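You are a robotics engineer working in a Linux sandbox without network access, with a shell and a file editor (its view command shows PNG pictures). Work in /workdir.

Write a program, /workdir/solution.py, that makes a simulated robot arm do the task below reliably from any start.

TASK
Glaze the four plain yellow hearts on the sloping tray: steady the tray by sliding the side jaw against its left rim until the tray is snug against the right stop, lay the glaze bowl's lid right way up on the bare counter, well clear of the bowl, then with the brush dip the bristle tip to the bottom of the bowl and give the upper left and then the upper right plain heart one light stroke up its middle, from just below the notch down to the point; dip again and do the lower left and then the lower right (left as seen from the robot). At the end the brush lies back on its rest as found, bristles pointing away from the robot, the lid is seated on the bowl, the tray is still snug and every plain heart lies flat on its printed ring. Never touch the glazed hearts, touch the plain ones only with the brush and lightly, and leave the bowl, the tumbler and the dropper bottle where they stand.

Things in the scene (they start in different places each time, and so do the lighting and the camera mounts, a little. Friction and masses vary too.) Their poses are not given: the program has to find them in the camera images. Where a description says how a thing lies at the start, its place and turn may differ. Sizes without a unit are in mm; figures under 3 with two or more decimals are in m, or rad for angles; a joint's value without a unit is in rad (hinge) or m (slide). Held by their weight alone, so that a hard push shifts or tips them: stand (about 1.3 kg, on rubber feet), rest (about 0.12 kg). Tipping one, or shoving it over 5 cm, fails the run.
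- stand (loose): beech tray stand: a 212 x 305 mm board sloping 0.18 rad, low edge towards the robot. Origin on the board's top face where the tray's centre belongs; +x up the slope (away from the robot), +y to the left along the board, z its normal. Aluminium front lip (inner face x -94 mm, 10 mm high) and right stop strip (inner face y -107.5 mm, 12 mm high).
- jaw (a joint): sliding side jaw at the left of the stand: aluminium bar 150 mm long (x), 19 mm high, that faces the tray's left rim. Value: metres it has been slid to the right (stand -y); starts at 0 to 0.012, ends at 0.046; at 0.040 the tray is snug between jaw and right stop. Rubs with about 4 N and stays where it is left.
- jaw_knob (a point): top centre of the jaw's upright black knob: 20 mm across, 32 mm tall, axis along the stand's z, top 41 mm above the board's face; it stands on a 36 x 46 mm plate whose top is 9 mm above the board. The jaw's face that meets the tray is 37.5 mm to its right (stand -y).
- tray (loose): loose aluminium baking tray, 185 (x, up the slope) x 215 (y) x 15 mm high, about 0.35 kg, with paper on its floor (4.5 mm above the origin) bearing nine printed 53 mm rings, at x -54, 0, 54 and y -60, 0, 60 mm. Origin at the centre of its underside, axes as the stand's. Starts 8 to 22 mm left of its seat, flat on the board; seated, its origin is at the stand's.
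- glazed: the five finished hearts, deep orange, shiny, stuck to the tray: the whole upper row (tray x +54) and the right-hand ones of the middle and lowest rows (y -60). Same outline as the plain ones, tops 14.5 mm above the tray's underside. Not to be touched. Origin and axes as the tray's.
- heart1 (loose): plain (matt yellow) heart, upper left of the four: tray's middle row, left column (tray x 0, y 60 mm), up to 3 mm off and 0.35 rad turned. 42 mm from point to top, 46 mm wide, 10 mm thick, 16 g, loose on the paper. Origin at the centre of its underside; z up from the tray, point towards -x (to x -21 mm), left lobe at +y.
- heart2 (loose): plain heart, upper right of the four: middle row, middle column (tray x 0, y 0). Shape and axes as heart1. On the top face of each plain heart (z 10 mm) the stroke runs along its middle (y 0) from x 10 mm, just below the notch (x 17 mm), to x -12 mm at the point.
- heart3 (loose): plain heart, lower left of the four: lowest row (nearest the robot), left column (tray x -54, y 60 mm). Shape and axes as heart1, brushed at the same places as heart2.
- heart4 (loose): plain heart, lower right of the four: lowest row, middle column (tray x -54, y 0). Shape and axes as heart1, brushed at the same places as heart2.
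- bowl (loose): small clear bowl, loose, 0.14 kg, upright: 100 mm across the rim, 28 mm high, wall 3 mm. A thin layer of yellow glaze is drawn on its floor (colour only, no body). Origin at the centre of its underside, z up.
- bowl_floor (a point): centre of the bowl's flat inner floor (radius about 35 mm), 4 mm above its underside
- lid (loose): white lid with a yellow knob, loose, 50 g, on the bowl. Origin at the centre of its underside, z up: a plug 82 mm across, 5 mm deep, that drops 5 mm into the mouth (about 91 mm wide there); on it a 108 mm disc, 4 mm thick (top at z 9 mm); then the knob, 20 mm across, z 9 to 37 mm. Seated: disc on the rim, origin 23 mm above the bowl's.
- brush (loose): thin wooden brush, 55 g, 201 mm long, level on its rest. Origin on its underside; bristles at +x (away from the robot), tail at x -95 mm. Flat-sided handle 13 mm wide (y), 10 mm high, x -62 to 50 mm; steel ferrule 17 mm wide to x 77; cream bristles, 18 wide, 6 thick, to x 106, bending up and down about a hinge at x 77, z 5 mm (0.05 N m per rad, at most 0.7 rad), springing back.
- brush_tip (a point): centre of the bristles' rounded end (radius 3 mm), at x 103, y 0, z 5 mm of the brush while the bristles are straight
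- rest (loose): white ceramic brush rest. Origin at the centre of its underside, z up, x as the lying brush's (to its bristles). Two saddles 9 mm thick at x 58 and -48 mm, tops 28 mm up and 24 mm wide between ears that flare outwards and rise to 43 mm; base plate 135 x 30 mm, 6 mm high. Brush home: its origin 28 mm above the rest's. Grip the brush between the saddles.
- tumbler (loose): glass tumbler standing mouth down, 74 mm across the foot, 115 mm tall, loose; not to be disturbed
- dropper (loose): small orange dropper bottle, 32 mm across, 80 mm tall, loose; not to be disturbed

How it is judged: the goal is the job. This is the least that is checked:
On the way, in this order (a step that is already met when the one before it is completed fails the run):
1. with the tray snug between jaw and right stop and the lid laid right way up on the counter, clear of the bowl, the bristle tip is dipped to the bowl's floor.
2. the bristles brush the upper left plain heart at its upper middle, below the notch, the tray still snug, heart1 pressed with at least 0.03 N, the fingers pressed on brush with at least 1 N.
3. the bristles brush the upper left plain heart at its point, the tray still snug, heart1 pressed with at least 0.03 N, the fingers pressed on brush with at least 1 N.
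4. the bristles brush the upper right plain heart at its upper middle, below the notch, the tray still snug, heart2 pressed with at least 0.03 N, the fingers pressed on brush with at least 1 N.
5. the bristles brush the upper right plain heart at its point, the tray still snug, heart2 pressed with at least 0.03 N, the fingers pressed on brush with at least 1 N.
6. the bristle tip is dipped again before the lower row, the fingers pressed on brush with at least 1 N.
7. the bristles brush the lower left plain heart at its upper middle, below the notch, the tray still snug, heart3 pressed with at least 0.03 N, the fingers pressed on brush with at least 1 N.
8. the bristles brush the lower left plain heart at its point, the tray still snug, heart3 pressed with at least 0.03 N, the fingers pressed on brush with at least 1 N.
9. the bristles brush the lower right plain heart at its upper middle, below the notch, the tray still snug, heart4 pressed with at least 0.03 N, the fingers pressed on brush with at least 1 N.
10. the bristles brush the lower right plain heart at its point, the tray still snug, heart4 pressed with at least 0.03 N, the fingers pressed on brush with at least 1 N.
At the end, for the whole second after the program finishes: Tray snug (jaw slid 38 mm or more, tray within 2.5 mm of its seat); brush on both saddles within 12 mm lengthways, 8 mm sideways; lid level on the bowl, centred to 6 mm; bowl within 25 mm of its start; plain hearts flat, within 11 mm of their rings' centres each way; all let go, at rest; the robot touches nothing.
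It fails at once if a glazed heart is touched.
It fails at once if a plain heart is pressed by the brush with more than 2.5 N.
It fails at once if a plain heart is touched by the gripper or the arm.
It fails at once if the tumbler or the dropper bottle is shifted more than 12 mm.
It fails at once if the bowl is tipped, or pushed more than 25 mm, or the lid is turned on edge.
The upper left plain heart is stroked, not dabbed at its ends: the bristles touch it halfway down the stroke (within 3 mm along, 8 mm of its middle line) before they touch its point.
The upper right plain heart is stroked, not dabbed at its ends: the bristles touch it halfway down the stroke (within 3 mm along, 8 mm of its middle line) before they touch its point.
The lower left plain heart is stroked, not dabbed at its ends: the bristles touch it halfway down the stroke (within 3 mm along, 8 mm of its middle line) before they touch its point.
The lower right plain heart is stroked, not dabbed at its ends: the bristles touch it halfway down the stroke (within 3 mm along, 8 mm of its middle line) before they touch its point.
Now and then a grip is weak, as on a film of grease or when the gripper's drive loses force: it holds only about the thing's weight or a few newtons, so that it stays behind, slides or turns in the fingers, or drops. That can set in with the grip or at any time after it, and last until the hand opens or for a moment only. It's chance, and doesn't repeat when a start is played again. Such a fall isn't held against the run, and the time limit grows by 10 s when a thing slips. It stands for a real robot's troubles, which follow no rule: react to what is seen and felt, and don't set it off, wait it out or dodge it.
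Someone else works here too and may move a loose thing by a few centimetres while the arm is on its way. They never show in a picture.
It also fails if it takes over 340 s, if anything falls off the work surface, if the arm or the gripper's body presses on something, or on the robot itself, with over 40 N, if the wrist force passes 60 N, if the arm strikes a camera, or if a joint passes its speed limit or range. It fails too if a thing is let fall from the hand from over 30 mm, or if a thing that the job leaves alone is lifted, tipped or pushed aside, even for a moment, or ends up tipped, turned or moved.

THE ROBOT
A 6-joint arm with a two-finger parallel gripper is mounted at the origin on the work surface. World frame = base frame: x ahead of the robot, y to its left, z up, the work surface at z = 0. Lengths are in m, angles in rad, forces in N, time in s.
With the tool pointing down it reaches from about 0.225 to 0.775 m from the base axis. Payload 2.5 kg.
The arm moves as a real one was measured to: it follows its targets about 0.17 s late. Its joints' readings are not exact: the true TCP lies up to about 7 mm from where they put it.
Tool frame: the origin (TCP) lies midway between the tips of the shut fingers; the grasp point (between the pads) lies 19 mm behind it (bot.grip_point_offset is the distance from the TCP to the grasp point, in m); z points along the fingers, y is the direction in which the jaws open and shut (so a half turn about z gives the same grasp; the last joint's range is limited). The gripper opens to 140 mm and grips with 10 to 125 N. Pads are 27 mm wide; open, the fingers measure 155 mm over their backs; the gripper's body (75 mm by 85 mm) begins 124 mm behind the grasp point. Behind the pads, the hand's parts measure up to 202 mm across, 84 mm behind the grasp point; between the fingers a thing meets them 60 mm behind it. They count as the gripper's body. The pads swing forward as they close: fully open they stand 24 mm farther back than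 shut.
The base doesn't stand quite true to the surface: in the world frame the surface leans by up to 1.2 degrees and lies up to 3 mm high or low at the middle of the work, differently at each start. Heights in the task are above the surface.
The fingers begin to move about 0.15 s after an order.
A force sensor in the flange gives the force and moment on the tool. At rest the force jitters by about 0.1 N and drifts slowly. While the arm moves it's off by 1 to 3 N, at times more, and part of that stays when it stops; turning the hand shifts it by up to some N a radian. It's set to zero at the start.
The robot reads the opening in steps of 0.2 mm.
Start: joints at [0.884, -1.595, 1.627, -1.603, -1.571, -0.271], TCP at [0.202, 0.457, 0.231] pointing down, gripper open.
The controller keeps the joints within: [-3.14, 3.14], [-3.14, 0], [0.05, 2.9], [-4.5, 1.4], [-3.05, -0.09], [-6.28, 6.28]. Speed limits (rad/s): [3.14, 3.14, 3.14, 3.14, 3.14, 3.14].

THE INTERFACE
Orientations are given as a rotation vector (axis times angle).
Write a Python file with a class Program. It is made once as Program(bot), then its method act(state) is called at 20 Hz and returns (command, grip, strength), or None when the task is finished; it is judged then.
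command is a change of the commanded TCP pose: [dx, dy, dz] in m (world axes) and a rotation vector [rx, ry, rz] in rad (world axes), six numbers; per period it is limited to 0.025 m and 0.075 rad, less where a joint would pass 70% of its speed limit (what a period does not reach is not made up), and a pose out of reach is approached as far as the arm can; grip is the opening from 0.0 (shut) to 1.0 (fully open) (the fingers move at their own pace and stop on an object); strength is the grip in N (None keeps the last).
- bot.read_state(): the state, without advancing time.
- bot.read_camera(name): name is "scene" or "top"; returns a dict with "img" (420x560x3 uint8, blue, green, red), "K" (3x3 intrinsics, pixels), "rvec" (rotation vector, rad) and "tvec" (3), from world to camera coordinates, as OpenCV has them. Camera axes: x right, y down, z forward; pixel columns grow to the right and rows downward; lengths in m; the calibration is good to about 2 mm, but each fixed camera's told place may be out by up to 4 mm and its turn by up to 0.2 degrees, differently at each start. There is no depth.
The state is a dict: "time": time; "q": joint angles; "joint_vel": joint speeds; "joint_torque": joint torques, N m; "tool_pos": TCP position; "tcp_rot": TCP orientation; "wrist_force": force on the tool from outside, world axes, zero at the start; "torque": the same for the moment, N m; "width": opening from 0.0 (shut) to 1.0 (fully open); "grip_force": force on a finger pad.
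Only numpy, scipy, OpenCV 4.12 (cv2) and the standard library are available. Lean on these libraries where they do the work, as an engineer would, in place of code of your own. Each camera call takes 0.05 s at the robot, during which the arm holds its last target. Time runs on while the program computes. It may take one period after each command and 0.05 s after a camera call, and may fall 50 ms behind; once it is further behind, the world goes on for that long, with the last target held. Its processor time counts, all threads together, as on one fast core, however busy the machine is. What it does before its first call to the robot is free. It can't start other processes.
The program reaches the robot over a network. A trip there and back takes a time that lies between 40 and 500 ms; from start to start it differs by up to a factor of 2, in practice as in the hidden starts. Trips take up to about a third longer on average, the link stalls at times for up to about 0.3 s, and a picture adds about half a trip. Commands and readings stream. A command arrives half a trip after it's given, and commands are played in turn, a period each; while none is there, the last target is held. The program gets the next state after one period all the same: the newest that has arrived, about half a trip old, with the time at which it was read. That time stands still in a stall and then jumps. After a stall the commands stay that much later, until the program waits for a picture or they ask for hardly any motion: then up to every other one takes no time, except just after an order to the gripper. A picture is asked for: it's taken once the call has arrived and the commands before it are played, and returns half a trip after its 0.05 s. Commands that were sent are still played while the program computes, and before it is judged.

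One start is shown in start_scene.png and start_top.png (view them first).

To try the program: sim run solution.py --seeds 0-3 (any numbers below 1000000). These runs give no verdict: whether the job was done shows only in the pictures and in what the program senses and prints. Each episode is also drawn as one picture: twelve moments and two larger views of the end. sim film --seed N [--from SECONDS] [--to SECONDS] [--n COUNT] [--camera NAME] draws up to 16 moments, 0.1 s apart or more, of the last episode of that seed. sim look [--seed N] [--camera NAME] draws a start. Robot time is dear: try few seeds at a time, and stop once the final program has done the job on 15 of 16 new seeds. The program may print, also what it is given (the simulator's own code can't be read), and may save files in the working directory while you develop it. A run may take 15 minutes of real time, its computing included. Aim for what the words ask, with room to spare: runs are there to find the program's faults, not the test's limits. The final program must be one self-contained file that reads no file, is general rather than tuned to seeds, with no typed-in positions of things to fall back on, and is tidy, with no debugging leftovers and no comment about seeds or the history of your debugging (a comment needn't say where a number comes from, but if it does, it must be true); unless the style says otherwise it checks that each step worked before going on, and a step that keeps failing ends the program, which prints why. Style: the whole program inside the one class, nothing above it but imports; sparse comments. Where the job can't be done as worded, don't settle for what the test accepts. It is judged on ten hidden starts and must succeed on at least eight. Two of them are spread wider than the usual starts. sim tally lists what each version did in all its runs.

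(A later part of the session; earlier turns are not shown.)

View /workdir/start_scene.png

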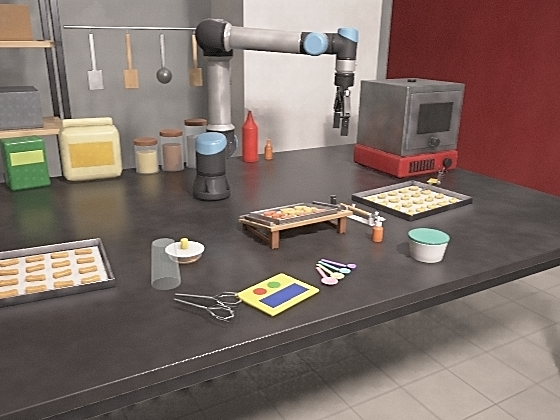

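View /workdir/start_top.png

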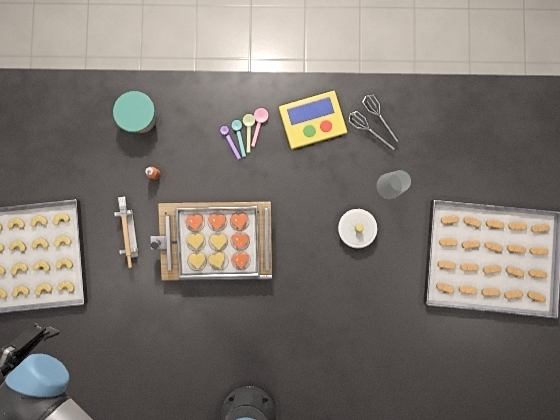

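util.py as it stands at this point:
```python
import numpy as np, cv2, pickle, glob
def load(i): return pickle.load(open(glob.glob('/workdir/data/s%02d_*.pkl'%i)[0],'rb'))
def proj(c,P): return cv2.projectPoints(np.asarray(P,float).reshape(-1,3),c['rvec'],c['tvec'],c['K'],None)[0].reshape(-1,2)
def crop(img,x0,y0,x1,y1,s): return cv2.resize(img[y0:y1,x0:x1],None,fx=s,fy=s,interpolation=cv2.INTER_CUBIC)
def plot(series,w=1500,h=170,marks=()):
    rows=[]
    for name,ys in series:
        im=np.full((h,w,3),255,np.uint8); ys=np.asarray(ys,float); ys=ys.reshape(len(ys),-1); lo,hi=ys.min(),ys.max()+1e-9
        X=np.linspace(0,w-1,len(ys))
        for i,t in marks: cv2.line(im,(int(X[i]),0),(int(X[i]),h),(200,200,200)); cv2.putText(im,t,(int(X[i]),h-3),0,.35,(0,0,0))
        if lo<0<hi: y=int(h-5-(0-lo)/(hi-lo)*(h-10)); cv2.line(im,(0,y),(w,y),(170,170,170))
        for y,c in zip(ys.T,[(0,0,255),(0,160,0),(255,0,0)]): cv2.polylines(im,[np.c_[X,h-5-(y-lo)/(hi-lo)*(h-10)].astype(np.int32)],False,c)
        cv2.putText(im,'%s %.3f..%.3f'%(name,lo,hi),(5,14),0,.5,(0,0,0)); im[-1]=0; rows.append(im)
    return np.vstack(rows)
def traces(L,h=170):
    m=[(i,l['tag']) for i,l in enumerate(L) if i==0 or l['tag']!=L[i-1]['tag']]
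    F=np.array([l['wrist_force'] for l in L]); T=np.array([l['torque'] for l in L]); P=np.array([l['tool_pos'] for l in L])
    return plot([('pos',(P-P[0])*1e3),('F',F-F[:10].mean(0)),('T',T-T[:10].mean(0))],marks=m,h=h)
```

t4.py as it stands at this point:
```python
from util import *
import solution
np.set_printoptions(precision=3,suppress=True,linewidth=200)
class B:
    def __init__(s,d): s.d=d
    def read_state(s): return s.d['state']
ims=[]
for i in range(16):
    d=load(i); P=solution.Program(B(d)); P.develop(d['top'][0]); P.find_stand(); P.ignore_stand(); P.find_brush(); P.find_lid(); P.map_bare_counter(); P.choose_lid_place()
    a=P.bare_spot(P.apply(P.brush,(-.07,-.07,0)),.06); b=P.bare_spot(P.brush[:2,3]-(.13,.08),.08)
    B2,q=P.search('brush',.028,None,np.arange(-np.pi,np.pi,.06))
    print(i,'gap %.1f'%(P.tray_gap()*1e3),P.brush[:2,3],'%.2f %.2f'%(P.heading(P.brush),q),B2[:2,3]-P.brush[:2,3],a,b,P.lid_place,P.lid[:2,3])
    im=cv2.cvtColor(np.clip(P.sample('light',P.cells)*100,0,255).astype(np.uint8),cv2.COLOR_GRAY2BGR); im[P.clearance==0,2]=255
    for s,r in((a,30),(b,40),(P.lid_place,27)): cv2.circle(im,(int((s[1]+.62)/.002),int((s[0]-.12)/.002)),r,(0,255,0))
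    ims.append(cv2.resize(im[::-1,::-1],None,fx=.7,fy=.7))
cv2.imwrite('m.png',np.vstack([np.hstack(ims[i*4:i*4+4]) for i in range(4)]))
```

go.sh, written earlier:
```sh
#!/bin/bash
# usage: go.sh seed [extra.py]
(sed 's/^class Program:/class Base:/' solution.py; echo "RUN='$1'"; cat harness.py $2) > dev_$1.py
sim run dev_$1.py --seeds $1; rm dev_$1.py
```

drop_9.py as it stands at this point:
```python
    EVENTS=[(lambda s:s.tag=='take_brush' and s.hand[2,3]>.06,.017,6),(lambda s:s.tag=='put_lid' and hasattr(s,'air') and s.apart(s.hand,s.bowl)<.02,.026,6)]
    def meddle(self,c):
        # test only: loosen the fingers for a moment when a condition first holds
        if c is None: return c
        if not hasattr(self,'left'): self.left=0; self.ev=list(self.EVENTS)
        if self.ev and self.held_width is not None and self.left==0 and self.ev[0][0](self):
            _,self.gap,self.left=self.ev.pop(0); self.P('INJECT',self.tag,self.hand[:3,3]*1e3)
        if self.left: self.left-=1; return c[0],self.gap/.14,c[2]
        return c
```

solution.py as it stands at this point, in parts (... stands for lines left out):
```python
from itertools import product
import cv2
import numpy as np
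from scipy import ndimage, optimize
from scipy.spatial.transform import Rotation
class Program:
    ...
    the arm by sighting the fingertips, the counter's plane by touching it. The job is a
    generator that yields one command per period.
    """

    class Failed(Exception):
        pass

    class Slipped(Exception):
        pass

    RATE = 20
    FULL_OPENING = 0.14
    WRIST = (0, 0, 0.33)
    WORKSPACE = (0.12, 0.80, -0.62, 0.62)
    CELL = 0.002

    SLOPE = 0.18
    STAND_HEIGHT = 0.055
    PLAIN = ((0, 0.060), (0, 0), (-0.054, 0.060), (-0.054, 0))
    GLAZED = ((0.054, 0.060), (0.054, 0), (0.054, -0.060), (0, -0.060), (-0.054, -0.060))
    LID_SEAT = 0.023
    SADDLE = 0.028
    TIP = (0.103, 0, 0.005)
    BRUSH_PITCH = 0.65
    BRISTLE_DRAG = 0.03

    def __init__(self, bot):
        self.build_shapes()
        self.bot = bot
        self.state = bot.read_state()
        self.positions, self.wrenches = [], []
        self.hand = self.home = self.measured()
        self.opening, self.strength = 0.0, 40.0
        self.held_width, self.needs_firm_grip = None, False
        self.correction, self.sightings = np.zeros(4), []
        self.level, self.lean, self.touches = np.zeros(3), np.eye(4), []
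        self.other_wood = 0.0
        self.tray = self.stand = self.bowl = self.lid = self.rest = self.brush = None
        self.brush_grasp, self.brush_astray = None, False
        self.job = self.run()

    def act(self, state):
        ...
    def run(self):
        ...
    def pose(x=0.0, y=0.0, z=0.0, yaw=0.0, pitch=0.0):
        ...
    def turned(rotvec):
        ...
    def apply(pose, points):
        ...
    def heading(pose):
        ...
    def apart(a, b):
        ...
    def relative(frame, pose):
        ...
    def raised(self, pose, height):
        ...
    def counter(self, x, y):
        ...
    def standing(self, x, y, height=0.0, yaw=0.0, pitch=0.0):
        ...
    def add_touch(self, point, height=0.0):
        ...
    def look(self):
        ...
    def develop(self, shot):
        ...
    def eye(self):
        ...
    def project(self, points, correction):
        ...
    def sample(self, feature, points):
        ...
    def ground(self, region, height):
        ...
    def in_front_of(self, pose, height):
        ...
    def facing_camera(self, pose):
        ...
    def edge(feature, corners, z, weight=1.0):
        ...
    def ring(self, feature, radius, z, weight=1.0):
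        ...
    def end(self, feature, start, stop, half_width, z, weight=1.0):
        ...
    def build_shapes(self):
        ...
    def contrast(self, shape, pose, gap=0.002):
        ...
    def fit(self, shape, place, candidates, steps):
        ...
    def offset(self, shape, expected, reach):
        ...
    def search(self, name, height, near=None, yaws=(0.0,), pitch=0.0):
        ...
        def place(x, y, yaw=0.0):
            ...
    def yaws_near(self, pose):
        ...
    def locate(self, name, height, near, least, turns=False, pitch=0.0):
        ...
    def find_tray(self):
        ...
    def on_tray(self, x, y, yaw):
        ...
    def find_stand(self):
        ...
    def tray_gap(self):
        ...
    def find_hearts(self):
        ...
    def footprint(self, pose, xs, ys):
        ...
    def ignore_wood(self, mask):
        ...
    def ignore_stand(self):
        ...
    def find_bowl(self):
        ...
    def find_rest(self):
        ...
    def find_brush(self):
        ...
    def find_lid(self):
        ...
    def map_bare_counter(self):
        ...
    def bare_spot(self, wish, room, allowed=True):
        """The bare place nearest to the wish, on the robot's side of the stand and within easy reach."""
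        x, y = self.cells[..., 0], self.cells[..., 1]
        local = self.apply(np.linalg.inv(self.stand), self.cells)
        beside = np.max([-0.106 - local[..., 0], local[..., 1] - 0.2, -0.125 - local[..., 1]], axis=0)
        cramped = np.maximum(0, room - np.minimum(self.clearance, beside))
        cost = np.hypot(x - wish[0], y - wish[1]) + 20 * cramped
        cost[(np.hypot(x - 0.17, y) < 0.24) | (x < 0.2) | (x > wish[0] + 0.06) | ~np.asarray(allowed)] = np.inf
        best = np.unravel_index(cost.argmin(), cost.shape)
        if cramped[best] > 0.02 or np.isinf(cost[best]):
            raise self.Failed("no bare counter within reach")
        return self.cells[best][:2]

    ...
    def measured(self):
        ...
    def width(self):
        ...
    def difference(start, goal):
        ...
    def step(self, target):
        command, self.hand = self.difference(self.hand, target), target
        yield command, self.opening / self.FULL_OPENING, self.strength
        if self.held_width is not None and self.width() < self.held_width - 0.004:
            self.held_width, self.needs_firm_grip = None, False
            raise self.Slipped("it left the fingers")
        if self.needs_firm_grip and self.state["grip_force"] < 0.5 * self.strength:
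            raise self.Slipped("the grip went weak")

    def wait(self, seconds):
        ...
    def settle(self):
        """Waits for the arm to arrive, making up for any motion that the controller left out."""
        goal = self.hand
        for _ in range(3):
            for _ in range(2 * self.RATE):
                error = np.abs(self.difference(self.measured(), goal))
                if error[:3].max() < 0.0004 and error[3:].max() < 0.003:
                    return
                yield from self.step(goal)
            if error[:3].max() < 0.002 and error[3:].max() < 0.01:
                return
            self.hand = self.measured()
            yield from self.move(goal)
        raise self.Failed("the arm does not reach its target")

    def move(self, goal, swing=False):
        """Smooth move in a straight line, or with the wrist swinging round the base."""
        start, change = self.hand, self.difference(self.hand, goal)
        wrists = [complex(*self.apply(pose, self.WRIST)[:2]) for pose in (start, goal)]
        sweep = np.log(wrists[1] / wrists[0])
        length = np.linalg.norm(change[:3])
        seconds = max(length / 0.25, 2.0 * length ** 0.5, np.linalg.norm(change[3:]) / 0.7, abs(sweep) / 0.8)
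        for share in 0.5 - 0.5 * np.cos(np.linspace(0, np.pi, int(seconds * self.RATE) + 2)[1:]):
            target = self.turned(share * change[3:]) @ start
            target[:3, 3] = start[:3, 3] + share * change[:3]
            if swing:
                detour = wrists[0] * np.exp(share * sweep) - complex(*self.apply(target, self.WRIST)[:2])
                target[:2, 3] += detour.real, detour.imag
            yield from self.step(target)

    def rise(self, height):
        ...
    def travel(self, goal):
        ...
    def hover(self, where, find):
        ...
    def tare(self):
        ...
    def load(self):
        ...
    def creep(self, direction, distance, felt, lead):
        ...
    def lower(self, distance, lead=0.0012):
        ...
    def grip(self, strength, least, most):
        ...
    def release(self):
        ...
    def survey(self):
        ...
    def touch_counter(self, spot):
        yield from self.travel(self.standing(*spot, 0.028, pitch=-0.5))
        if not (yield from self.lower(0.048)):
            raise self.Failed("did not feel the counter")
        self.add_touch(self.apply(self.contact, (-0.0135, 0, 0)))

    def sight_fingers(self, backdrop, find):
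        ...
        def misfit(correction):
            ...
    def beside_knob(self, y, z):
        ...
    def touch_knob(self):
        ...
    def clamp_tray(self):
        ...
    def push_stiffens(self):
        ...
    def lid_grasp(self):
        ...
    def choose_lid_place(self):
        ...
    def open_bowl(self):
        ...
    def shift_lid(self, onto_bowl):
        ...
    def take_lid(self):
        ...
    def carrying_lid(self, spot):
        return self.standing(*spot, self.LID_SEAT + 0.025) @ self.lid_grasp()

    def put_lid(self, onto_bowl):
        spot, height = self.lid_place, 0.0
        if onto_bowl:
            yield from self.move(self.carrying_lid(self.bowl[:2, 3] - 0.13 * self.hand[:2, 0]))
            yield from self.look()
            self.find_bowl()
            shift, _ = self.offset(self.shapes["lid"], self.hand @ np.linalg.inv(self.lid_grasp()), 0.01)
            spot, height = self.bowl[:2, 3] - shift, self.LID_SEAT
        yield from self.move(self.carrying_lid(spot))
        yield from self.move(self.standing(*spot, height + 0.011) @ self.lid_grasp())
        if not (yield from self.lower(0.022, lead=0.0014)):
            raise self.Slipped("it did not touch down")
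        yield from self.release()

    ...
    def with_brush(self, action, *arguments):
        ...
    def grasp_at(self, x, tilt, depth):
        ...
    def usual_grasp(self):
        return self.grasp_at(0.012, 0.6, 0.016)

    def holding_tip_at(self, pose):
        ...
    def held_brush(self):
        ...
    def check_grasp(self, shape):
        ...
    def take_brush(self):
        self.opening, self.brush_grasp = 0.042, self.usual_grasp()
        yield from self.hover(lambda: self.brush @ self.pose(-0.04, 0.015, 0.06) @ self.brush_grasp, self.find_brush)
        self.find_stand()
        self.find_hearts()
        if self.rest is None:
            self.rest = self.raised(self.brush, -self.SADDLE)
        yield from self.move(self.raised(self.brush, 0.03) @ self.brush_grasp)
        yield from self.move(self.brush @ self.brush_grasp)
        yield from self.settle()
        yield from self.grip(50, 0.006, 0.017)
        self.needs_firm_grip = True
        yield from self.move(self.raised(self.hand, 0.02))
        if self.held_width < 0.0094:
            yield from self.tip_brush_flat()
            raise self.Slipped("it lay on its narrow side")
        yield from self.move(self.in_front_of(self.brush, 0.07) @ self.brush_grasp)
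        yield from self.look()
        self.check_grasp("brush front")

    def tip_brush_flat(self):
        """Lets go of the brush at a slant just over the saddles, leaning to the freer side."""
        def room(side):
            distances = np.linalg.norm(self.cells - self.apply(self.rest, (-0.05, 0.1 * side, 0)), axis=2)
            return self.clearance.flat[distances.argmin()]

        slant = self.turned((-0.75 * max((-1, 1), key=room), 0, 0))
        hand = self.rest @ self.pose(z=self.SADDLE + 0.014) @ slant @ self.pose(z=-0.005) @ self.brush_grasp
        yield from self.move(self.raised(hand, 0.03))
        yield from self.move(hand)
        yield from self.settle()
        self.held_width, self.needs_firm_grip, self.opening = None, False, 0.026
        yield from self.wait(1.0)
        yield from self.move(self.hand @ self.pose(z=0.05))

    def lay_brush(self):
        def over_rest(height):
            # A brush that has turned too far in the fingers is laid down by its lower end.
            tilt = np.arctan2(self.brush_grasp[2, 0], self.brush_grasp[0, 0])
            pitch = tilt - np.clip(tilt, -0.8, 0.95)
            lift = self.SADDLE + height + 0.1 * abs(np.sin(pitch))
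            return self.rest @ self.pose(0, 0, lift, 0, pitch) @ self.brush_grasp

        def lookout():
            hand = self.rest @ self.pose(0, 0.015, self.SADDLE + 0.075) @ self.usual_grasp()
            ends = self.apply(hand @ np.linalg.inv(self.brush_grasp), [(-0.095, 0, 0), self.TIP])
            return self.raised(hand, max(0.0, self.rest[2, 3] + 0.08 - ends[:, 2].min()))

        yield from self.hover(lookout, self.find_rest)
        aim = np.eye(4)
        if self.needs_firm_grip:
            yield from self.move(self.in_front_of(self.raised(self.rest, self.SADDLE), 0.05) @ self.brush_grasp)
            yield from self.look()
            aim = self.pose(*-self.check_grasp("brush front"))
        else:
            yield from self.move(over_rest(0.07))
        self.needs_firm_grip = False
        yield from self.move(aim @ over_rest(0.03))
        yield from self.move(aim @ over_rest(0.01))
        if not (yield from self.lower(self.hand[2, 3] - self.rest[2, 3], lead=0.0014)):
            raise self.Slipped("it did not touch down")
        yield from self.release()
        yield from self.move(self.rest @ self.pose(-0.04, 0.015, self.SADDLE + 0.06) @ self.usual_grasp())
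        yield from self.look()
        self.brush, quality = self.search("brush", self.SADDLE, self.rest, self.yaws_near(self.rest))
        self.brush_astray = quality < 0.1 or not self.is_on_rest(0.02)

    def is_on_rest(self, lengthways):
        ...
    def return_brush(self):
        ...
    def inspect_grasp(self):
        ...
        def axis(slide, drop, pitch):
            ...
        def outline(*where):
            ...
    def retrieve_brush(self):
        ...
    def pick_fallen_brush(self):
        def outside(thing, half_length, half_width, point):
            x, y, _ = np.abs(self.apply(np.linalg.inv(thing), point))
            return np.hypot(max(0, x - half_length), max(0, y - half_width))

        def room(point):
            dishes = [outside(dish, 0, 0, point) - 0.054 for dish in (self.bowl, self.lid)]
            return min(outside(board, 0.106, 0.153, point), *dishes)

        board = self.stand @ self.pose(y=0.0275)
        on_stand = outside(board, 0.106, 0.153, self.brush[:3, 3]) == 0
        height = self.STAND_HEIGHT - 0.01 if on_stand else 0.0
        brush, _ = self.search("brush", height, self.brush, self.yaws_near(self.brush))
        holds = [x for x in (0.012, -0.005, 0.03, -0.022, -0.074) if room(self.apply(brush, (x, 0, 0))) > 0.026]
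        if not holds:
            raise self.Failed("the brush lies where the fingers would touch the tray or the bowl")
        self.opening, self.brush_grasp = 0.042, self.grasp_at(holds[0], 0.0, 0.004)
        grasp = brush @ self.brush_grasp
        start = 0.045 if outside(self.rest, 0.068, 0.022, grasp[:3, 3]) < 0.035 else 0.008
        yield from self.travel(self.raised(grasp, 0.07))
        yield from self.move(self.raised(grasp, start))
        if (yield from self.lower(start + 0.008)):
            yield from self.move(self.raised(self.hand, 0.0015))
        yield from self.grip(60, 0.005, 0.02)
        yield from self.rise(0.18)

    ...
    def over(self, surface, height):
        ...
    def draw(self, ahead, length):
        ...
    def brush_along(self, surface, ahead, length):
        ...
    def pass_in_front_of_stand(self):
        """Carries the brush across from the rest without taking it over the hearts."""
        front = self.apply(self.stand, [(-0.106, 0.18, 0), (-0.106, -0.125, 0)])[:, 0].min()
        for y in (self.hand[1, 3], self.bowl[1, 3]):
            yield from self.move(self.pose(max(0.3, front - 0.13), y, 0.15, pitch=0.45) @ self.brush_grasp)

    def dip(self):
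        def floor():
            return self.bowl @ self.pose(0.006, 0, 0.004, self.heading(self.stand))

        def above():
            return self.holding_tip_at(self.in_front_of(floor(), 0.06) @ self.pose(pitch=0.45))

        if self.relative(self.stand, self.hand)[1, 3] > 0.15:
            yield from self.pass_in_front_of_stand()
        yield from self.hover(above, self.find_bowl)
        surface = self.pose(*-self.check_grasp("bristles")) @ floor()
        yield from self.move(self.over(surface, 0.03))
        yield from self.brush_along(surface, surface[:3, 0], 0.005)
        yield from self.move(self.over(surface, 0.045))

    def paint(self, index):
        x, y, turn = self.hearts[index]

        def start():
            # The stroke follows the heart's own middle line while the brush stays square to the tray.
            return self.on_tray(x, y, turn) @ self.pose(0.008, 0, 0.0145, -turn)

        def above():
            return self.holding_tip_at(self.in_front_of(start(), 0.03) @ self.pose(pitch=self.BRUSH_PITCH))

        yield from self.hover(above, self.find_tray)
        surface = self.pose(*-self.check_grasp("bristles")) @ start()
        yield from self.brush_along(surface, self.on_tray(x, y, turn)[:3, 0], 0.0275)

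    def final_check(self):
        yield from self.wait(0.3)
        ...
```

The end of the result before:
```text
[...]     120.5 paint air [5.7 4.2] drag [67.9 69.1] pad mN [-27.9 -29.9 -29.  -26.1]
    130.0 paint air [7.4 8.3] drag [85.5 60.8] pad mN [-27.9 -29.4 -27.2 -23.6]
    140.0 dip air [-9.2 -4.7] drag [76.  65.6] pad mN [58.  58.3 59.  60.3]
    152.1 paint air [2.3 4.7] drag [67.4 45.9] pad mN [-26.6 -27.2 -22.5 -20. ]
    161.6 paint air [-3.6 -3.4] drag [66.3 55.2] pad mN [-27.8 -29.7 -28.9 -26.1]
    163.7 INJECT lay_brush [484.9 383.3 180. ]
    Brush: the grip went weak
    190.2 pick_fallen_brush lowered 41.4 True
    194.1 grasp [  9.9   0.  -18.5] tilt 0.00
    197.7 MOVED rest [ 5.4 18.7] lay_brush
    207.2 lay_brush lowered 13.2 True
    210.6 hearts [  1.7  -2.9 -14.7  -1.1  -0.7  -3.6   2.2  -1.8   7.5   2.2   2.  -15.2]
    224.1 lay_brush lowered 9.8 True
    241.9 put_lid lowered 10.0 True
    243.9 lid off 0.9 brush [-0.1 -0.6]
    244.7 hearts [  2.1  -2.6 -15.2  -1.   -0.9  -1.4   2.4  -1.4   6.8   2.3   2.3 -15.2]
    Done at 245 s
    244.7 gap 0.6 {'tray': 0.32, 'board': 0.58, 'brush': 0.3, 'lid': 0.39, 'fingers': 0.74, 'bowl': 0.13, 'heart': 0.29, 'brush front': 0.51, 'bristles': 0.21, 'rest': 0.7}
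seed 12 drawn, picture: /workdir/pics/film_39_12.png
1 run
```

```bash
cd /workdir; python3 -c "
from util import *
from scipy.spatial.transform import Rotation as R
np.set_printoptions(precision=1,suppress=True,linewidth=200)
log,pics=pickle.load(open('data/run_9.pkl','rb'))
for l in [l for l in log if 283<l['time']<290][::5]: print('%.1f'%l['time'],l['tag'],(l['tool_pos']*1e3),l['wrist_force'],round(l['width']*140,1),round(l['grip_force'],1))
H=np.array([l['hand'] for l in log]); d=np.linalg.norm(np.diff(H[:,:3,3],axis=0),axis=1); print([(round(log[i]['time'],1),log[i]['tag'],round(d[i],4)) for i in np.flatnonzero(d>.0245)])
for t in (61,79.5,150,250):
  l=[l for i,l in enumerate(log) if l['time']>t and np.allclose(H[i],H[i-16])][0]; print(l['time'],(l['tool_pos']-l['hand'][:3,3])*1e3)
"
```

```text
283.3 put_lid [ 325.  -353.5   74.7] [-2.5 -1.5 -0.8] 18.5 20.9
283.5 put_lid [ 325.  -353.6   74.7] [-2.4 -1.9 -0.7] 18.5 20.9
283.8 put_lid [ 331.4 -352.9   74.6] [-3.5 -1.9 -0.9] 18.5 20.9
284.0 put_lid [ 361.9 -349.3   74.3] [-4.5 -2.4 -0.2] 18.5 20.9
284.3 lower [ 414.8 -343.1   73.8] [-1.6 -1.8  0.1] 25.0 0.0
284.5 lower [ 439.2 -339.7   71.8] [-1.6 -2.2  1. ] 26.0 0.0
284.8 lower [ 443.9 -340.5   64. ] [-4.5  5.2 39.3] 17.4 22.0
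285.0 lower [ 444.4 -340.9   63.5] [-7.8  6.5 47.4] 17.4 23.4
285.3 lower [ 444.4 -340.9   63.5] [-7.8  6.4 47.5] 17.4 23.5
285.5 lower [ 444.4 -340.9   63.5] [-8.1  6.6 47.6] 17.4 23.5
285.8 lower [ 444.4 -340.9   63.5] [-8.1  6.4 47.5] 17.4 23.5
286.2 lower [ 444.4 -340.9   63.5] [-7.9  6.7 47.6] 17.4 23.5
286.4 lower [ 444.4 -340.9   63.5] [-7.9  6.6 47.5] 17.4 23.5
286.7 lower [ 444.4 -340.9   63.5] [-7.8  6.6 47.6] 17.4 23.5
286.9 lower [ 443.8 -340.3   61.8] [ 2.3 -3.8 53.5] 17.4 25.7
287.1 lower [ 443.5 -340.2   61.4] [ 4.3 -6.  50.8] 17.4 26.7
287.4 lower [ 443.5 -340.2   61.4] [ 4.4 -5.9 51. ] 17.4 26.7
287.7 lower [ 443.5 -340.2   61.4] [ 4.4 -6.2 51.2] 17.4 26.7
287.9 lower [ 443.5 -340.2   61.4] [ 4.7 -6.4 51.2] 17.4 26.7
288.2 lower [ 443.6 -340.2   61.4] [ 4.8 -6.3 51.1] 17.4 26.7
288.4 lower [ 443.5 -340.2   61.4] [ 4.7 -6.2 51.1] 17.4 26.7
288.7 lower [ 443.6 -340.2   61.4] [ 4.7 -6.1 51. ] 17.4 26.7
288.9 lower [ 443.5 -340.2   61.4] [ 4.7 -6.2 51.1] 17.4 26.7
289.1 lower [ 443.6 -340.2   61.4] [ 4.7 -6.  51.1] 17.4 26.7
289.4 lower [ 443.6 -340.2   61.3] [ 3.5 -5.1 53.2] 17.4 26.9
289.7 put_lid [ 443.4 -340.2   60.5] [ 3.1 -6.2 51.7] 17.4 28.7
289.9 put_lid [ 443.5 -340.2   60.3] [ 1.4 -4.2 55.2] 17.4 29.3
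[(76.2, 'take_brush', np.float64(0.0246)), (76.3, 'take_brush', np.float64(0.0249)), (76.3, 'take_brush', np.float64(0.025)), (76.4, 'take_brush', np.float64(0.0252)), (76.4, 'take_brush', np.float64(0.0253)), (76.5, 'take_brush', np.float64(0.0253)), (76.5, 'take_brush', np.float64(0.0252)), (76.6, 'take_brush', np.float64(0.0251)), (76.6, 'take_brush', np.float64(0.025)), (76.7, 'take_brush', np.float64(0.0247)), (271.3, 'take_lid', np.float64(0.0245)), (271.4, 'take_lid', np.float64(0.0247)), (271.5, 'take_lid', np.float64(0.0249)), (271.5, 'take_lid', np.float64(0.0249)), (271.6, 'take_lid', np.float64(0.0249)), (271.6, 'take_lid', np.float64(0.0249)), (271.6, 'take_lid', np.float64(0.0248)), (271.7, 'take_lid', np.float64(0.0246))]
63.5 [0. 0. 0.]
79.55 [-0.2 -1.1 -0. ]
150.45 [ 0.7 -1.   0. ]
253.35 [-0.2 -1.1 -0. ]
```

```bash
cd /workdir; python3 - <<'E'
s=open('solution.py').read()
def rep(a,b):
    global s
    assert s.count(a)==1,(s.count(a),a); s=s.replace(a,b)
rep("class Slipped(Exception)","class Slipped(Failed)")
rep('''        command, self.hand = self.difference(self.hand, target), target
        yield command, self.opening / self.FULL_OPENING, self.strength
''','''        command, self.hand = self.difference(self.hand, target), target
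        periods = 1 + int(max(np.linalg.norm(command[:3]) / 0.024, np.linalg.norm(command[3:]) / 0.07))
        for _ in range(periods):
            yield command / periods, self.opening / self.FULL_OPENING, self.strength
''')
a=s.index("        goal = self.hand\n        for _ in range(3)"); b=s.index("    def move(")
s=s[:a]+'''        goal = self.hand
        for _ in range(3):
            for _ in range(2 * self.RATE):
                if np.linalg.norm(self.state["wrist_force"]) > 25:
                    yield from self.step(self.raised(self.measured(), 0.003))
                    raise self.Slipped("the hand is blocked")
                error = np.abs(self.difference(self.measured(), goal))
                if error[:3].max() < 0.0004 and error[3:].max() < 0.003:
                    return
                yield from self.step(goal)
            self.hand = self.measured()
            yield from self.move(goal)
        raise self.Failed("the arm does not reach its target")

'''+s[b:]
rep("abs(sweep) / 0.8)","abs(sweep) / 0.6)")
rep('''(-0.0135, 0, 0)))
''','''(-0.0135, 0, 0)))
        yield from self.move(self.raised(self.hand, 0.02))
''')
rep("self.LID_SEAT + 0.025) @","self.LID_SEAT + 0.028) @")
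rep("height + 0.011) @ self.lid_grasp())\n        if not (yield from self.lower(0.022, lead=0.0014))","height + 0.021) @ self.lid_grasp())\n        if not (yield from self.lower(0.032, lead=0.0014))")
rep("aim @ over_rest(0.01))","aim @ over_rest(0.015))")
open('solution.py','w').write(s)
E
cat > side.tmpl <<'E'
    def meddle(self,c): return c
    def take_brush(self):
        # test only: put the brush on its narrow side once
        yield from Base.take_brush(self)
        if not hasattr(self,'once'):
            self.once=1; self.P('SIDE')
            hand=self.rest@self.pose(z=self.SADDLE+.014)@self.turned((1.0,0,0))@self.pose(z=-.005)@self.brush_grasp
            yield from self.move(self.raised(hand,.03)); yield from self.move(self.raised(hand,.012)); yield from self.settle()
            self.held_width, self.needs_firm_grip, self.opening = None, False, 0.026
            yield from self.wait(1.); yield from self.move(self.hand@self.pose(z=.05))
            raise self.Slipped('test')
E
cp side.tmpl drop_2.py
mk(){ python3 -c "import sys;open('drop_$1.py','w').write(open('drop.tmpl').read().replace('@@',sys.argv[1]))" "$2"; }
mk 9 "[(lambda s:s.tag=='take_brush' and s.hand[2,3]>.06,.017,6),(lambda s:s.tag=='put_lid' and hasattr(s,'air') and s.apart(s.hand,s.bowl)<.02,.026,6)]"
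for s in 2 9; do ./go.sh $s drop_$s.py > out_$s.txt 2>&1 & done; wait; cat out_{2,9}.txt | grep -v 'check b'
```

```text
seed 2: ran (67.71 s, 0.57 s of it while the program computed)
  peaks (forces smoothed over 0.04 s; joint_speed as a share of its limit): {'wrist_N': 24.12, 'joint_speed': 0.35}
  printed:
     12.8 touch_counter lowered 15.6 True
     16.2 corr [-0.9 -0.5 -0.1  0. ] level [ 6.  -2.3  3.7]
     29.8 touch_knob lowered 14.6 True
     45.9 gap -0.1 stand moved [-0.   0.1]
     65.6 touch_counter lowered 29.0 True
    Stopped at 66 s: the hand is blocked
seed 2 drawn, picture: /workdir/pics/film_41_2.png
1 run
seed 9: ran (338.19 s, 4.56 s of it while the program computed)
  peaks (forces smoothed over 0.04 s; joint_speed as a share of its limit): {'wrist_N': 22.58, 'joint_speed': 0.41}
  printed:
     12.4 touch_counter lowered 17.4 True
     16.0 corr [-1.3 -0.2 -0.1 -0.1] level [ 3.5 -1.5  3.6]
     29.8 touch_knob lowered 17.3 True
     44.5 gap 0.8 stand moved [-0. -0.]
     57.1 touch_counter lowered 15.2 True
     61.4 corr [-1.6 -1.8  9.2 -4.3] level [  9.1 -10.6  -4.6]
     77.2 put_lid lowered 21.6 True
     85.6 hearts [ -0.4   0.1 -18.5   1.7   2.7  -7.3   1.2  -0.9  -8.1   1.7   2.4  15.1]
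     89.2 INJECT take_brush [449.4 352.9  67.4]
    Brush: the grip went weak
    116.7 pick_fallen_brush lowered 41.4 True
    Brush: the fingers got no firm hold
    146.0 pick_fallen_brush lowered 41.3 True
    149.8 grasp [ 10.1  -0.  -22.8] tilt -0.03
    153.6 MOVED rest [ 4.  17.9] lay_brush
    164.1 lay_brush lowered 13.7 True
    167.8 hearts [ -0.3   0.1 -18.9   1.7   3.   -8.5   1.1  -1.   -5.9   1.5   2.5  15.7]
    184.4 dip air [-9.1 -4. ] drag [45.4 38.2] pad mN [-592.2 -591.5 -591.2 -589.8]
    196.9 paint air [-0.2 -0.8] drag [31.8  0.8] pad mN [-0.4 -0.7 -0.4 -0.1]
    The bristles were not felt all along the stroke
    202.3 paint air [-0.2 -0.8] drag [52.4 27.7] pad mN [-152.  -147.9 -147.  -145.2]
    The bristles were not felt all along the stroke
    Brush: the bristles do not bear on the surface
    206.3 grasp [20.8  0.  -8.4] tilt 0.51
    218.5 lay_brush lowered 14.7 True
    221.6 hearts [ -0.4   0.2 -19.1   1.6   2.7  -7.6   0.8  -0.9  -8.6   1.6   2.8  17.2]
    238.2 paint air [-1.   8.3] drag [86.6 57.3] pad mN [49.8 48.5 49.6 52.7]
    248.1 paint air [9.1 2.2] drag [84. 62.] pad mN [-27.4 -29.5 -27.3 -23.6]
    258.7 dip air [10.1  2.2] drag [89.8 81.2] pad mN [64.7 65.4 66.2 68.3]
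    271.0 paint air [9.6 3. ] drag [82.8 59.6] pad mN [-27.4 -29.1 -27.8 -24.7]
    280.9 paint air [-0.1 -5.6] drag [83.9 53.3] pad mN [-28.3 -28.5 -20.3 -17.9]
    295.0 lay_brush lowered 14.8 True
    308.6 INJECT put_lid [ 420.  -341.8   76.7]
    Lid: it left the fingers
    321.7 take_lid lowered 10.0 False
    333.6 put_lid lowered 15.3 True
    335.6 lid off 1.0 brush [ 0.1 -0.9]
    336.4 hearts [ -0.2   0.1 -19.    1.8   2.7  -7.3   1.2  -1.1  -6.    1.6   2.5  13. ]
    Done at 336 s
    336.4 gap 0.5 {'tray': 0.32, 'board': 0.63, 'brush': 0.21, 'lid': 0.45, 'fingers': 0.82, 'bowl': 0.13, 'heart': 0.31, 'rest': 0.54, 'brush front': 0.48, 'bristles': 0.2}
seed 9 drawn, picture: /workdir/pics/film_42_9.png
1 run
```

```bash
cd /workdir; python3 - <<'E'
s=open('solution.py').read()
def rep(a,b):
    global s
    assert s.count(a)==1,(s.count(a),a); s=s.replace(a,b)
rep('''                if np.linalg.norm(self.state["wrist_force"]) > 25:
                    yield from self.step(self.raised(self.measured(), 0.003))
                    raise self.Slipped("the hand is blocked")
''','')
rep('''                yield from self.step(goal)
            self.hand = self.measured()
''','''                yield from self.step(goal)
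            if np.linalg.norm(self.state["wrist_force"]) > 15:
                yield from self.step(self.raised(self.measured(), 0.003))
                raise self.Slipped("the hand is blocked")
            self.hand = self.measured()
''')
rep("self.lower(start + 0.008)","self.lower(start + 0.008, lead=0.0015)")
open('solution.py','w').write(s)
E
./go.sh 2 drop_2.py | grep -v 'check b'
```

```text
seed 2: stopped at 102.67 s: the arm or the gripper's body pressed on something with over 40 N (102.67 s, 0.84 s of it while the program computed)
  peaks (forces smoothed over 0.04 s; joint_speed as a share of its limit): {'wrist_N': 28.82, 'joint_speed': 0.45}
  printed:
     12.9 touch_counter lowered 15.7 True
     16.4 corr [-0.9 -0.5 -0.1  0. ] level [ 6.  -2.3  3.6]
     30.1 touch_knob lowered 14.5 True
     46.3 gap -0.2 stand moved [-0.   0.1]
     66.1 touch_counter lowered 29.1 True
     70.6 corr [-1.9 -1.1  8.8 -2.4] level [ 0.1  7.8 16.3]
     87.4 put_lid lowered 21.3 True
     95.7 hearts [ 0.9  0.3 -1.5  0.9 -0.5 17.3  0.6 -0.5 -4.7 -0.3  2.4 -7.2]
    100.4 SIDE
seed 2 drawn, picture: /workdir/pics/film_43_2.png
1 run
```

```bash
cd /workdir; sim film --seed 2 --from 100.4 --to 102.7 --n 6 --camera scene
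```

View /workdir/pics/film_43_2.png

```text
picture: /workdir/pics/part_3_2.png
```

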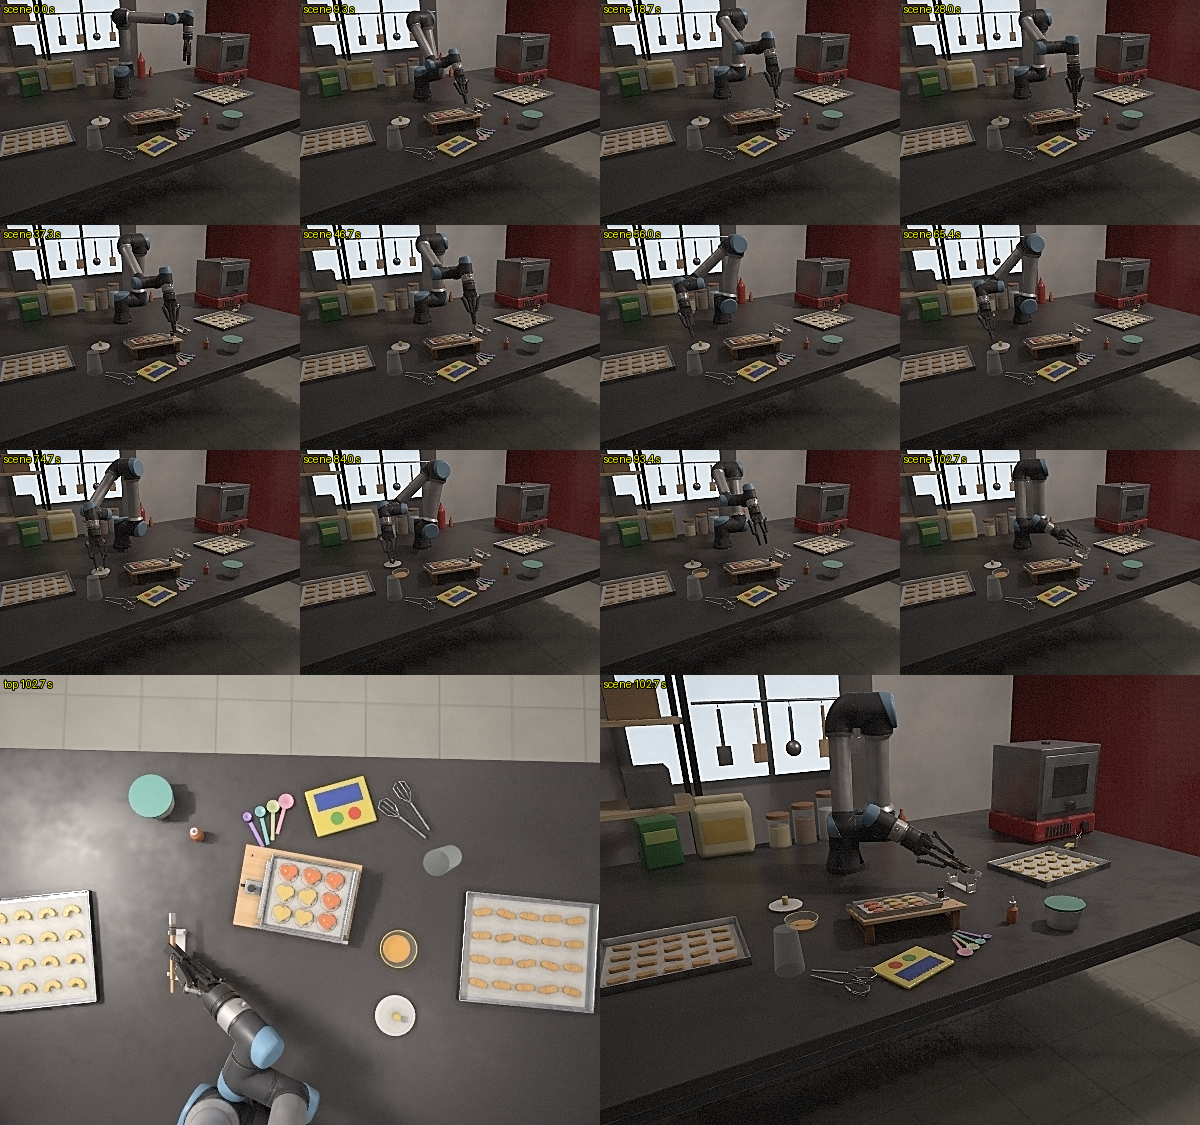

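```bash
cd /workdir; cat > kin.py <<'E'
from util import *
from scipy.optimize import least_squares
from scipy.spatial.transform import Rotation as Rot
import solution, itertools
D=[.1625,0,0,.1333,.0997,.0996];A=[0,-.425,-.3922,0,0,0];AL=[np.pi/2,0,0,np.pi/2,-np.pi/2,0]
def frames(q):
    T=np.diag([-1.,-1,1,1]); F=[T]
    for t,d,a,al in zip(q,D,A,AL):
        c,s,ca,sa=np.cos(t),np.sin(t),np.cos(al),np.sin(al)
        T=T@np.array([[c,-s*ca,s*sa,a*c],[s,c*ca,-c*sa,a*s],[0,sa,ca,d],[0,0,0,1]]); F.append(T)
    return F
s0=load(0)['state']; T0=np.eye(4); T0[:3,:3]=Rot.from_rotvec(s0['tcp_rot']).as_matrix()*[1,-1,-1]; T0[:3,3]=s0['tool_pos']
TOOL=np.linalg.inv(frames(s0['q'])[6])@T0
def clear(q):
    F=frames(q); o=[f[:3,3] for f in F]; n=F[1][:3,2]
    seg=lambda a,b:np.linspace(a,b,14)
    base=[(seg(np.zeros(3),o[1]+[0,0,.02]),.065),(seg(o[1],o[1]+.16*n),.06),(seg(o[1]+.138*n,o[2]+.138*n),.05)]
    wr=[(seg(o[3]-.02*n,o[4]),.04),(seg(o[4],o[5]),.04),(seg(o[5]-.02*F[5][:3,2],o[6]+.1*F[5][:3,2]),.042)]
    return min(np.linalg.norm(a[:,None]-b[None],axis=2).min()-r-t for a,r in base for b,t in wr)
def ik(H,q0):
    r=least_squares(lambda q:(frames(q)[6]@TOOL-H)[:3].ravel(),q0); return r.x,r.cost
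if __name__=='__main__':
    print(TOOL.round(3))
    for s in (0,1,3,5,7,9,11,12,13,14,15):
        log,_=pickle.load(open('data/run_%d.pkl'%s,'rb')); c=[(round(clear(l['q']),3),l['tag'],round(l['q'][2],2)) for l in log[::12]]; print(s,min(c))
    P=solution.Program.__new__(solution.Program); q0=np.array([0,-1.8,2.4,-2.6,-1.7,0])
    H=P.pose(.424,.26,.07,.02)@P.turned((1,0,0))@P.usual_grasp(); q,_=ik(H,q0); print('crash',clear(q),q.round(2))
    for x,y,yaw in itertools.product((.33,.37,.42),(.21,.25,.3),(0,.3,.5)):
        r=[]
        for off in((0,0,0),(-.04,.015,.06),(-.01,.03,.06)):
            q,c=ik(P.pose(x,y,.028,yaw)@P.pose(*off)@P.usual_grasp(),q0); r+=['%.0f(%.2f)%s'%(clear(q)*1e3,q[2],'!' if c>1e-8 else '')]
        print(x,y,yaw,r)
    for x in(.28,.3,.32): q,c=ik(P.pose(x,0,.15,0,.45)@P.usual_grasp(),q0); print('lane',x,clear(q),q[2])
    for x,y in((.24,-.23),(.3,-.2),(.34,-.17),(.2,-.25),(.41,0),(.3,.2),(.258,.224)): q,c=ik(P.pose(x,y,.01,0,-.5),q0); print('touch',x,y,clear(q),q[2],c)
E
python3 kin.py
```

```text
[[ 0.    -1.     0.    -0.001]
 [-1.    -0.     0.    -0.   ]
 [-0.    -0.    -1.     0.244]
 [ 0.     0.     0.     1.   ]]
0 (np.float64(0.067), 'lower', np.float64(2.7))
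1 (np.float64(0.143), 'lower', np.float64(2.51))
3 (np.float64(0.161), 'lower', np.float64(2.45))
5 (np.float64(0.102), 'sight_fingers', np.float64(2.61))
7 (np.float64(0.091), 'sight_fingers', np.float64(2.64))
9 (np.float64(0.15), 'lower', np.float64(2.48))
11 (np.float64(0.145), 'sight_fingers', np.float64(2.5))
12 (np.float64(0.153), 'lower', np.float64(2.47))
13 (np.float64(0.171), 'sight_fingers', np.float64(2.41))
14 (np.float64(0.033), 'sight_fingers', np.float64(2.78))
15 (np.float64(0.065), 'lower', np.float64(2.7))
crash 0.022846917531489687 [-0.45 -1.29  2.84 -3.52 -0.51  0.1 ]
0.33 0.21 0 ['51(2.74)', '78(2.66)', '102(2.60)']
0.33 0.21 0.3 ['17(2.82)', '37(2.76)', '62(2.70)']
0.33 0.21 0.5 ['7(2.84)', '32(2.77)', '48(2.73)']
0.33 0.25 0 ['85(2.66)', '110(2.58)', '134(2.52)']
0.33 0.25 0.3 ['48(2.75)', '62(2.70)', '90(2.63)']
0.33 0.25 0.5 ['33(2.79)', '44(2.74)', '69(2.68)']
0.33 0.3 0 ['129(2.55)', '153(2.48)', '170(2.42)']
0.33 0.3 0.3 ['90(2.65)', '100(2.61)', '129(2.54)']
0.33 0.3 0.5 ['72(2.69)', '75(2.67)', '105(2.60)']
0.37 0.21 0 ['78(2.68)', '96(2.62)', '123(2.55)']
0.37 0.21 0.3 ['49(2.75)', '57(2.71)', '85(2.65)']
0.37 0.21 0.5 ['41(2.76)', '49(2.73)', '71(2.68)']
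0.37 0.25 0 ['110(2.60)', '126(2.54)', '152(2.48)']
0.37 0.25 0.3 ['76(2.68)', '81(2.65)', '111(2.58)']
0.37 0.25 0.5 ['65(2.71)', '65(2.69)', '93(2.63)']
0.37 0.3 0 ['147(2.49)', '163(2.44)', '183(2.37)']
0.37 0.3 0.3 ['115(2.58)', '118(2.56)', '148(2.49)']
0.37 0.3 0.5 ['100(2.62)', '96(2.62)', '126(2.54)']
0.42 0.21 0 ['117(2.58)', '124(2.55)', '153(2.48)']
0.42 0.21 0.3 ['92(2.64)', '88(2.64)', '119(2.56)']
0.42 0.21 0.5 ['87(2.65)', '81(2.65)', '107(2.59)']
0.42 0.25 0 ['142(2.51)', '152(2.48)', '174(2.40)']
0.42 0.25 0.3 ['116(2.58)', '112(2.58)', '143(2.50)']
0.42 0.25 0.5 ['108(2.60)', '99(2.61)', '127(2.54)']
0.42 0.3 0 ['171(2.41)', '181(2.38)', '201(2.31)']
0.42 0.3 0.3 ['147(2.50)', '146(2.50)', '171(2.41)']
0.42 0.3 0.5 ['137(2.52)', '127(2.54)', '156(2.46)']
lane 0.28 0.15343292634195485 2.351497828154282
lane 0.3 0.17541030449456416 2.3294190801488415
lane 0.32 0.19702419992413703 2.303857412939048
touch 0.24 -0.23 0.071772852056225 2.6707433152190414 1.5821550251956688e-23
touch 0.3 -0.2 0.05896854227153895 2.7046180319922377 8.056852710660841e-20
touch 0.34 -0.17 0.05277051579731932 2.722321469980839 1.1011994811507494e-27
touch 0.2 -0.25 0.08587610830736178 2.6357368994453387 1.5750448259277846e-24
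touch 0.41 0 0.039420625329304494 2.7626009199700103 7.225950793727343e-27
touch 0.3 0.2 0.03455725084246406 2.775128099252769 1.4652978361718597e-27
touch 0.258 0.224 0.036533140538519505 2.7692419944339757 3.636970124939787e-27
```

```bash
cd /workdir; python3 - <<'E'
s=open('solution.py').read()
def rep(a,b):
    global s
    assert s.count(a)==1,(s.count(a),a); s=s.replace(a,b)
rep("np.hypot(x - 0.17, y) < 0.24","np.hypot(x - 0.17, y) < self.WRIST_ROOM")
rep("    WORKSPACE =","    WRIST_ROOM = 0.285\n    WORKSPACE =")
rep("    BRUSH_PITCH =","    BRUSH_TILT = 0.6\n    BRUSH_PITCH =")
rep('''        return self.grasp_at(0.012, 0.6, 0.016)
''','''        return self.grasp_at(0.012, self.grasp_tilt, 0.016)

    def choose_grasp_tilt(self):
        """Leans the hand less where its wrist would come too near the arm's own shoulder."""
        for self.grasp_tilt in np.arange(self.BRUSH_TILT, 0.25, -0.1):
            wrist = self.apply(self.brush @ self.usual_grasp(), self.WRIST)
            if np.hypot(*wrist[:2]) > self.WRIST_ROOM:
                return

    def showing_bristles(self, backdrop, height, pitch):
        pitch += self.grasp_tilt - self.BRUSH_TILT
        return self.holding_tip_at(self.in_front_of(backdrop, height) @ self.pose(pitch=pitch))
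''')
rep("self.brush_grasp, self.brush_astray = None, False","self.brush_grasp, self.grasp_tilt, self.brush_astray = None, self.BRUSH_TILT, False")
rep('''        self.opening, self.brush_grasp = 0.042, self.usual_grasp()
''','''        self.choose_grasp_tilt()
        self.opening, self.brush_grasp = 0.042, self.usual_grasp()
''')
rep('''        def above():
            return self.holding_tip_at(self.in_front_of(floor(), 0.06) @ self.pose(pitch=0.45))

''','')
rep("self.hover(above, self.find_bowl)","self.hover(lambda: self.showing_bristles(floor(), 0.06, 0.45), self.find_bowl)")
rep('''        def above():
            return self.holding_tip_at(self.in_front_of(start(), 0.03) @ self.pose(pitch=self.BRUSH_PITCH))

''','')
rep("self.hover(above, self.find_tray)","self.hover(lambda: self.showing_bristles(start(), 0.03, self.BRUSH_PITCH), self.find_tray)")
rep('''            yield from self.move(self.pose(max(0.3, front - 0.13), y, 0.15, pitch=0.45) @ self.brush_grasp)''','''            pose = self.pose(max(0.3, front - 0.13), y, 0.15, pitch=self.grasp_tilt - 0.15)
            yield from self.move(pose @ self.brush_grasp)''')
a=s.index('        """Lets go of the brush at a slant'); b=s.index("        hand = self.rest @ self.pose(z=self.SADDLE + 0.014)")
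s=s[:a]+'''        """Lets go of the brush at a slant just over the saddles, the hand leaning away from the base."""
        slant = self.turned((-0.75 * np.sign(self.rest[1, 3]), 0, 0))
'''+s[b:]
rep("np.clip(tilt, -0.8, 0.95)","np.clip(tilt, -0.8, self.grasp_tilt + 0.25)")
open('solution.py','w').write(s)
E
sed -i 's/turned((1.0,0,0))/turned((-1.0,0,0))/' drop_2.py
cat > drop_14.py <<'E'
    def choose_grasp_tilt(self): self.grasp_tilt=.3   # test only: force the least lean
E
python3 t4.py | cut -d']' -f3-; for s in 2 14; do ./go.sh $s drop_$s.py > out_$s.txt 2>&1 & done; wait; cat out_2.txt | grep -v 'check b'; cat out_14.txt
```

```text
 [0.34 0.23] [0.21  0.284] [ 0.38 -0.31] [ 0.562 -0.31 ]
 [0.276 0.33 ] [0.236 0.298] [ 0.438 -0.318] [ 0.62  -0.317]
 [0.388 0.184] [0.244 0.276] [ 0.268 -0.324] [ 0.449 -0.325]
 [0.368 0.344] [0.318 0.326] [ 0.278 -0.356] [ 0.459 -0.355]
 [0.414 0.324] [0.356 0.318] [ 0.31  -0.312] [ 0.491 -0.312]
 [0.428 0.16 ] [0.31 0.25] [ 0.324 -0.316] [ 0.505 -0.316]
 [0.384 0.316] [0.294 0.32 ] [ 0.292 -0.316] [ 0.473 -0.317]
 [0.35  0.232] [0.258 0.272] [ 0.42  -0.308] [ 0.601 -0.308]
 [0.412 0.288] [0.354 0.282] [ 0.354 -0.382] [ 0.534 -0.382]
 [0.34  0.314] [0.3   0.292] [ 0.26  -0.336] [ 0.44  -0.336]
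 [0.382 0.33 ] [0.338 0.3  ] [ 0.336 -0.28 ] [ 0.518 -0.28 ]
 [0.31  0.326] [0.244 0.328] [ 0.3   -0.338] [ 0.481 -0.338]
 [0.364 0.34 ] [0.328 0.306] [ 0.402 -0.278] [ 0.583 -0.277]
 [0.428 0.282] [0.354 0.29 ] [ 0.362 -0.332] [ 0.543 -0.332]
 [0.264 0.27 ] [0.244 0.276] [ 0.43  -0.224] [ 0.61 -0.2 ]
 [0.392 0.228] [0.354 0.218] [ 0.344 -0.226] [ 0.524 -0.194]
seed 2: ran (224.32 s, 3.58 s of it while the program computed)
  peaks (forces smoothed over 0.04 s; joint_speed as a share of its limit): {'wrist_N': 32.2, 'joint_speed': 0.43}
  printed:
     12.7 touch_counter lowered 15.5 True
     16.0 corr [-0.9 -0.5 -0.1  0. ] level [ 6.  -1.7  3.8]
     29.7 touch_knob lowered 14.9 True
     45.9 gap -0.1 stand moved [0.  0.1]
     65.6 touch_counter lowered 29.0 True
     70.2 corr [-1.9 -1.1  8.8 -2.4] level [ 0.1  8.  15.9]
     87.1 put_lid lowered 21.3 True
     95.3 hearts [ 1.   0.1 -1.1  0.9 -0.3 16.   0.6 -0.4 -4.7 -0.2  2.1 -5.4]
    100.0 SIDE
    Brush: test
    131.6 pick_fallen_brush lowered 47.4 True
    Brush: the fingers got no firm hold
    161.1 pick_fallen_brush lowered 47.4 True
    Brush: the fingers got no firm hold
    190.4 pick_fallen_brush lowered 47.5 True
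    Brush: the fingers got no firm hold
    219.7 pick_fallen_brush lowered 47.4 True
    Brush: the fingers got no firm hold
    Stopped at 223 s: the brush keeps slipping
seed 2 drawn, picture: /workdir/pics/film_45_2.png
1 run
seed 14: ran (219.65 s, 1.13 s of it while the program computed)
  peaks (forces smoothed over 0.04 s; joint_speed as a share of its limit): {'wrist_N': 26.54, 'joint_speed': 0.38}
  printed:
     17.8 touch_counter lowered 22.9 True
     22.0 corr [ 5.9 -2.4 -0.   0.5] level [-1.3  0.8 -1. ]
     36.0 touch_knob lowered 13.1 True
     51.6 gap 0.6 stand moved [0.2 0. ]
     67.8 touch_counter lowered 20.3 True
     72.4 corr [ 5.8 -3.2  6.2 -0.1] level [-2.9 11.6 -5.4]
     90.7 put_lid lowered 21.7 True
     98.0 hearts [ 0.4  1.6  4.   1.4 -0.5 -8.6  0.9  2.8 -1.8  2.5  0.3  5.6]
    103.0 check brush front [ 0.7 -1.7] q0.55
    109.8 check bristles [3.  0.4] q0.42
    117.4 dip air [ 1.5 -3.1] drag [115.7 110.4] pad mN [46.3 47.3 48.2 47.2]
    121.2 check bristles [ 0.6 -0.8] q0.27
    129.9 paint air [-0.4  0.6] drag [109.4  87.8] pad mN [35.  35.7 42.5 51.6]
    131.5 check bristles [0.9 0.2] q0.26
    140.4 paint air [-6.3  1.7] drag [109.2  85.5] pad mN [37.5 38.8 38.4 41. ]
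    143.8 check bristles [3.  0.2] q0.42
    151.3 dip air [-1.1  0.5] drag [122.2 120.1] pad mN [45.4 46.3 46.8 45.9]
    155.3 check bristles [0.9 0. ] q0.25
    164.2 paint air [-1.4 -6.7] drag [102.2  82.8] pad mN [33.6 33.4 33.3 37.6]
    165.8 check bristles [0.8 0.6] q0.25
    174.7 paint air [-3.6 -1. ] drag [118.5  85.7] pad mN [34.9 35.1 39.7 40.9]
    180.2 check brush front [ 0.8 -1.8] q0.55
    190.2 lay_brush lowered 14.8 True
    214.7 put_lid lowered 19.9 True
    217.1 lid off 0.9 brush [-0.2 -0.7]
    217.9 hearts [  0.5   1.3   5.3   1.1  -0.5 -10.6   0.5   2.7  -0.5   2.4  -0.    5.5]
    Done at 218 s
    217.9 gap 0.6 {'tray': 0.35, 'board': 0.57, 'brush': 0.27, 'lid': 0.51, 'fingers': 0.81, 'bowl': 0.13, 'heart': 0.32, 'brush front': 0.55, 'bristles': 0.25, 'rest': 0.76}
seed 14 drawn, picture: /workdir/pics/film_44_14.png
1 run
```

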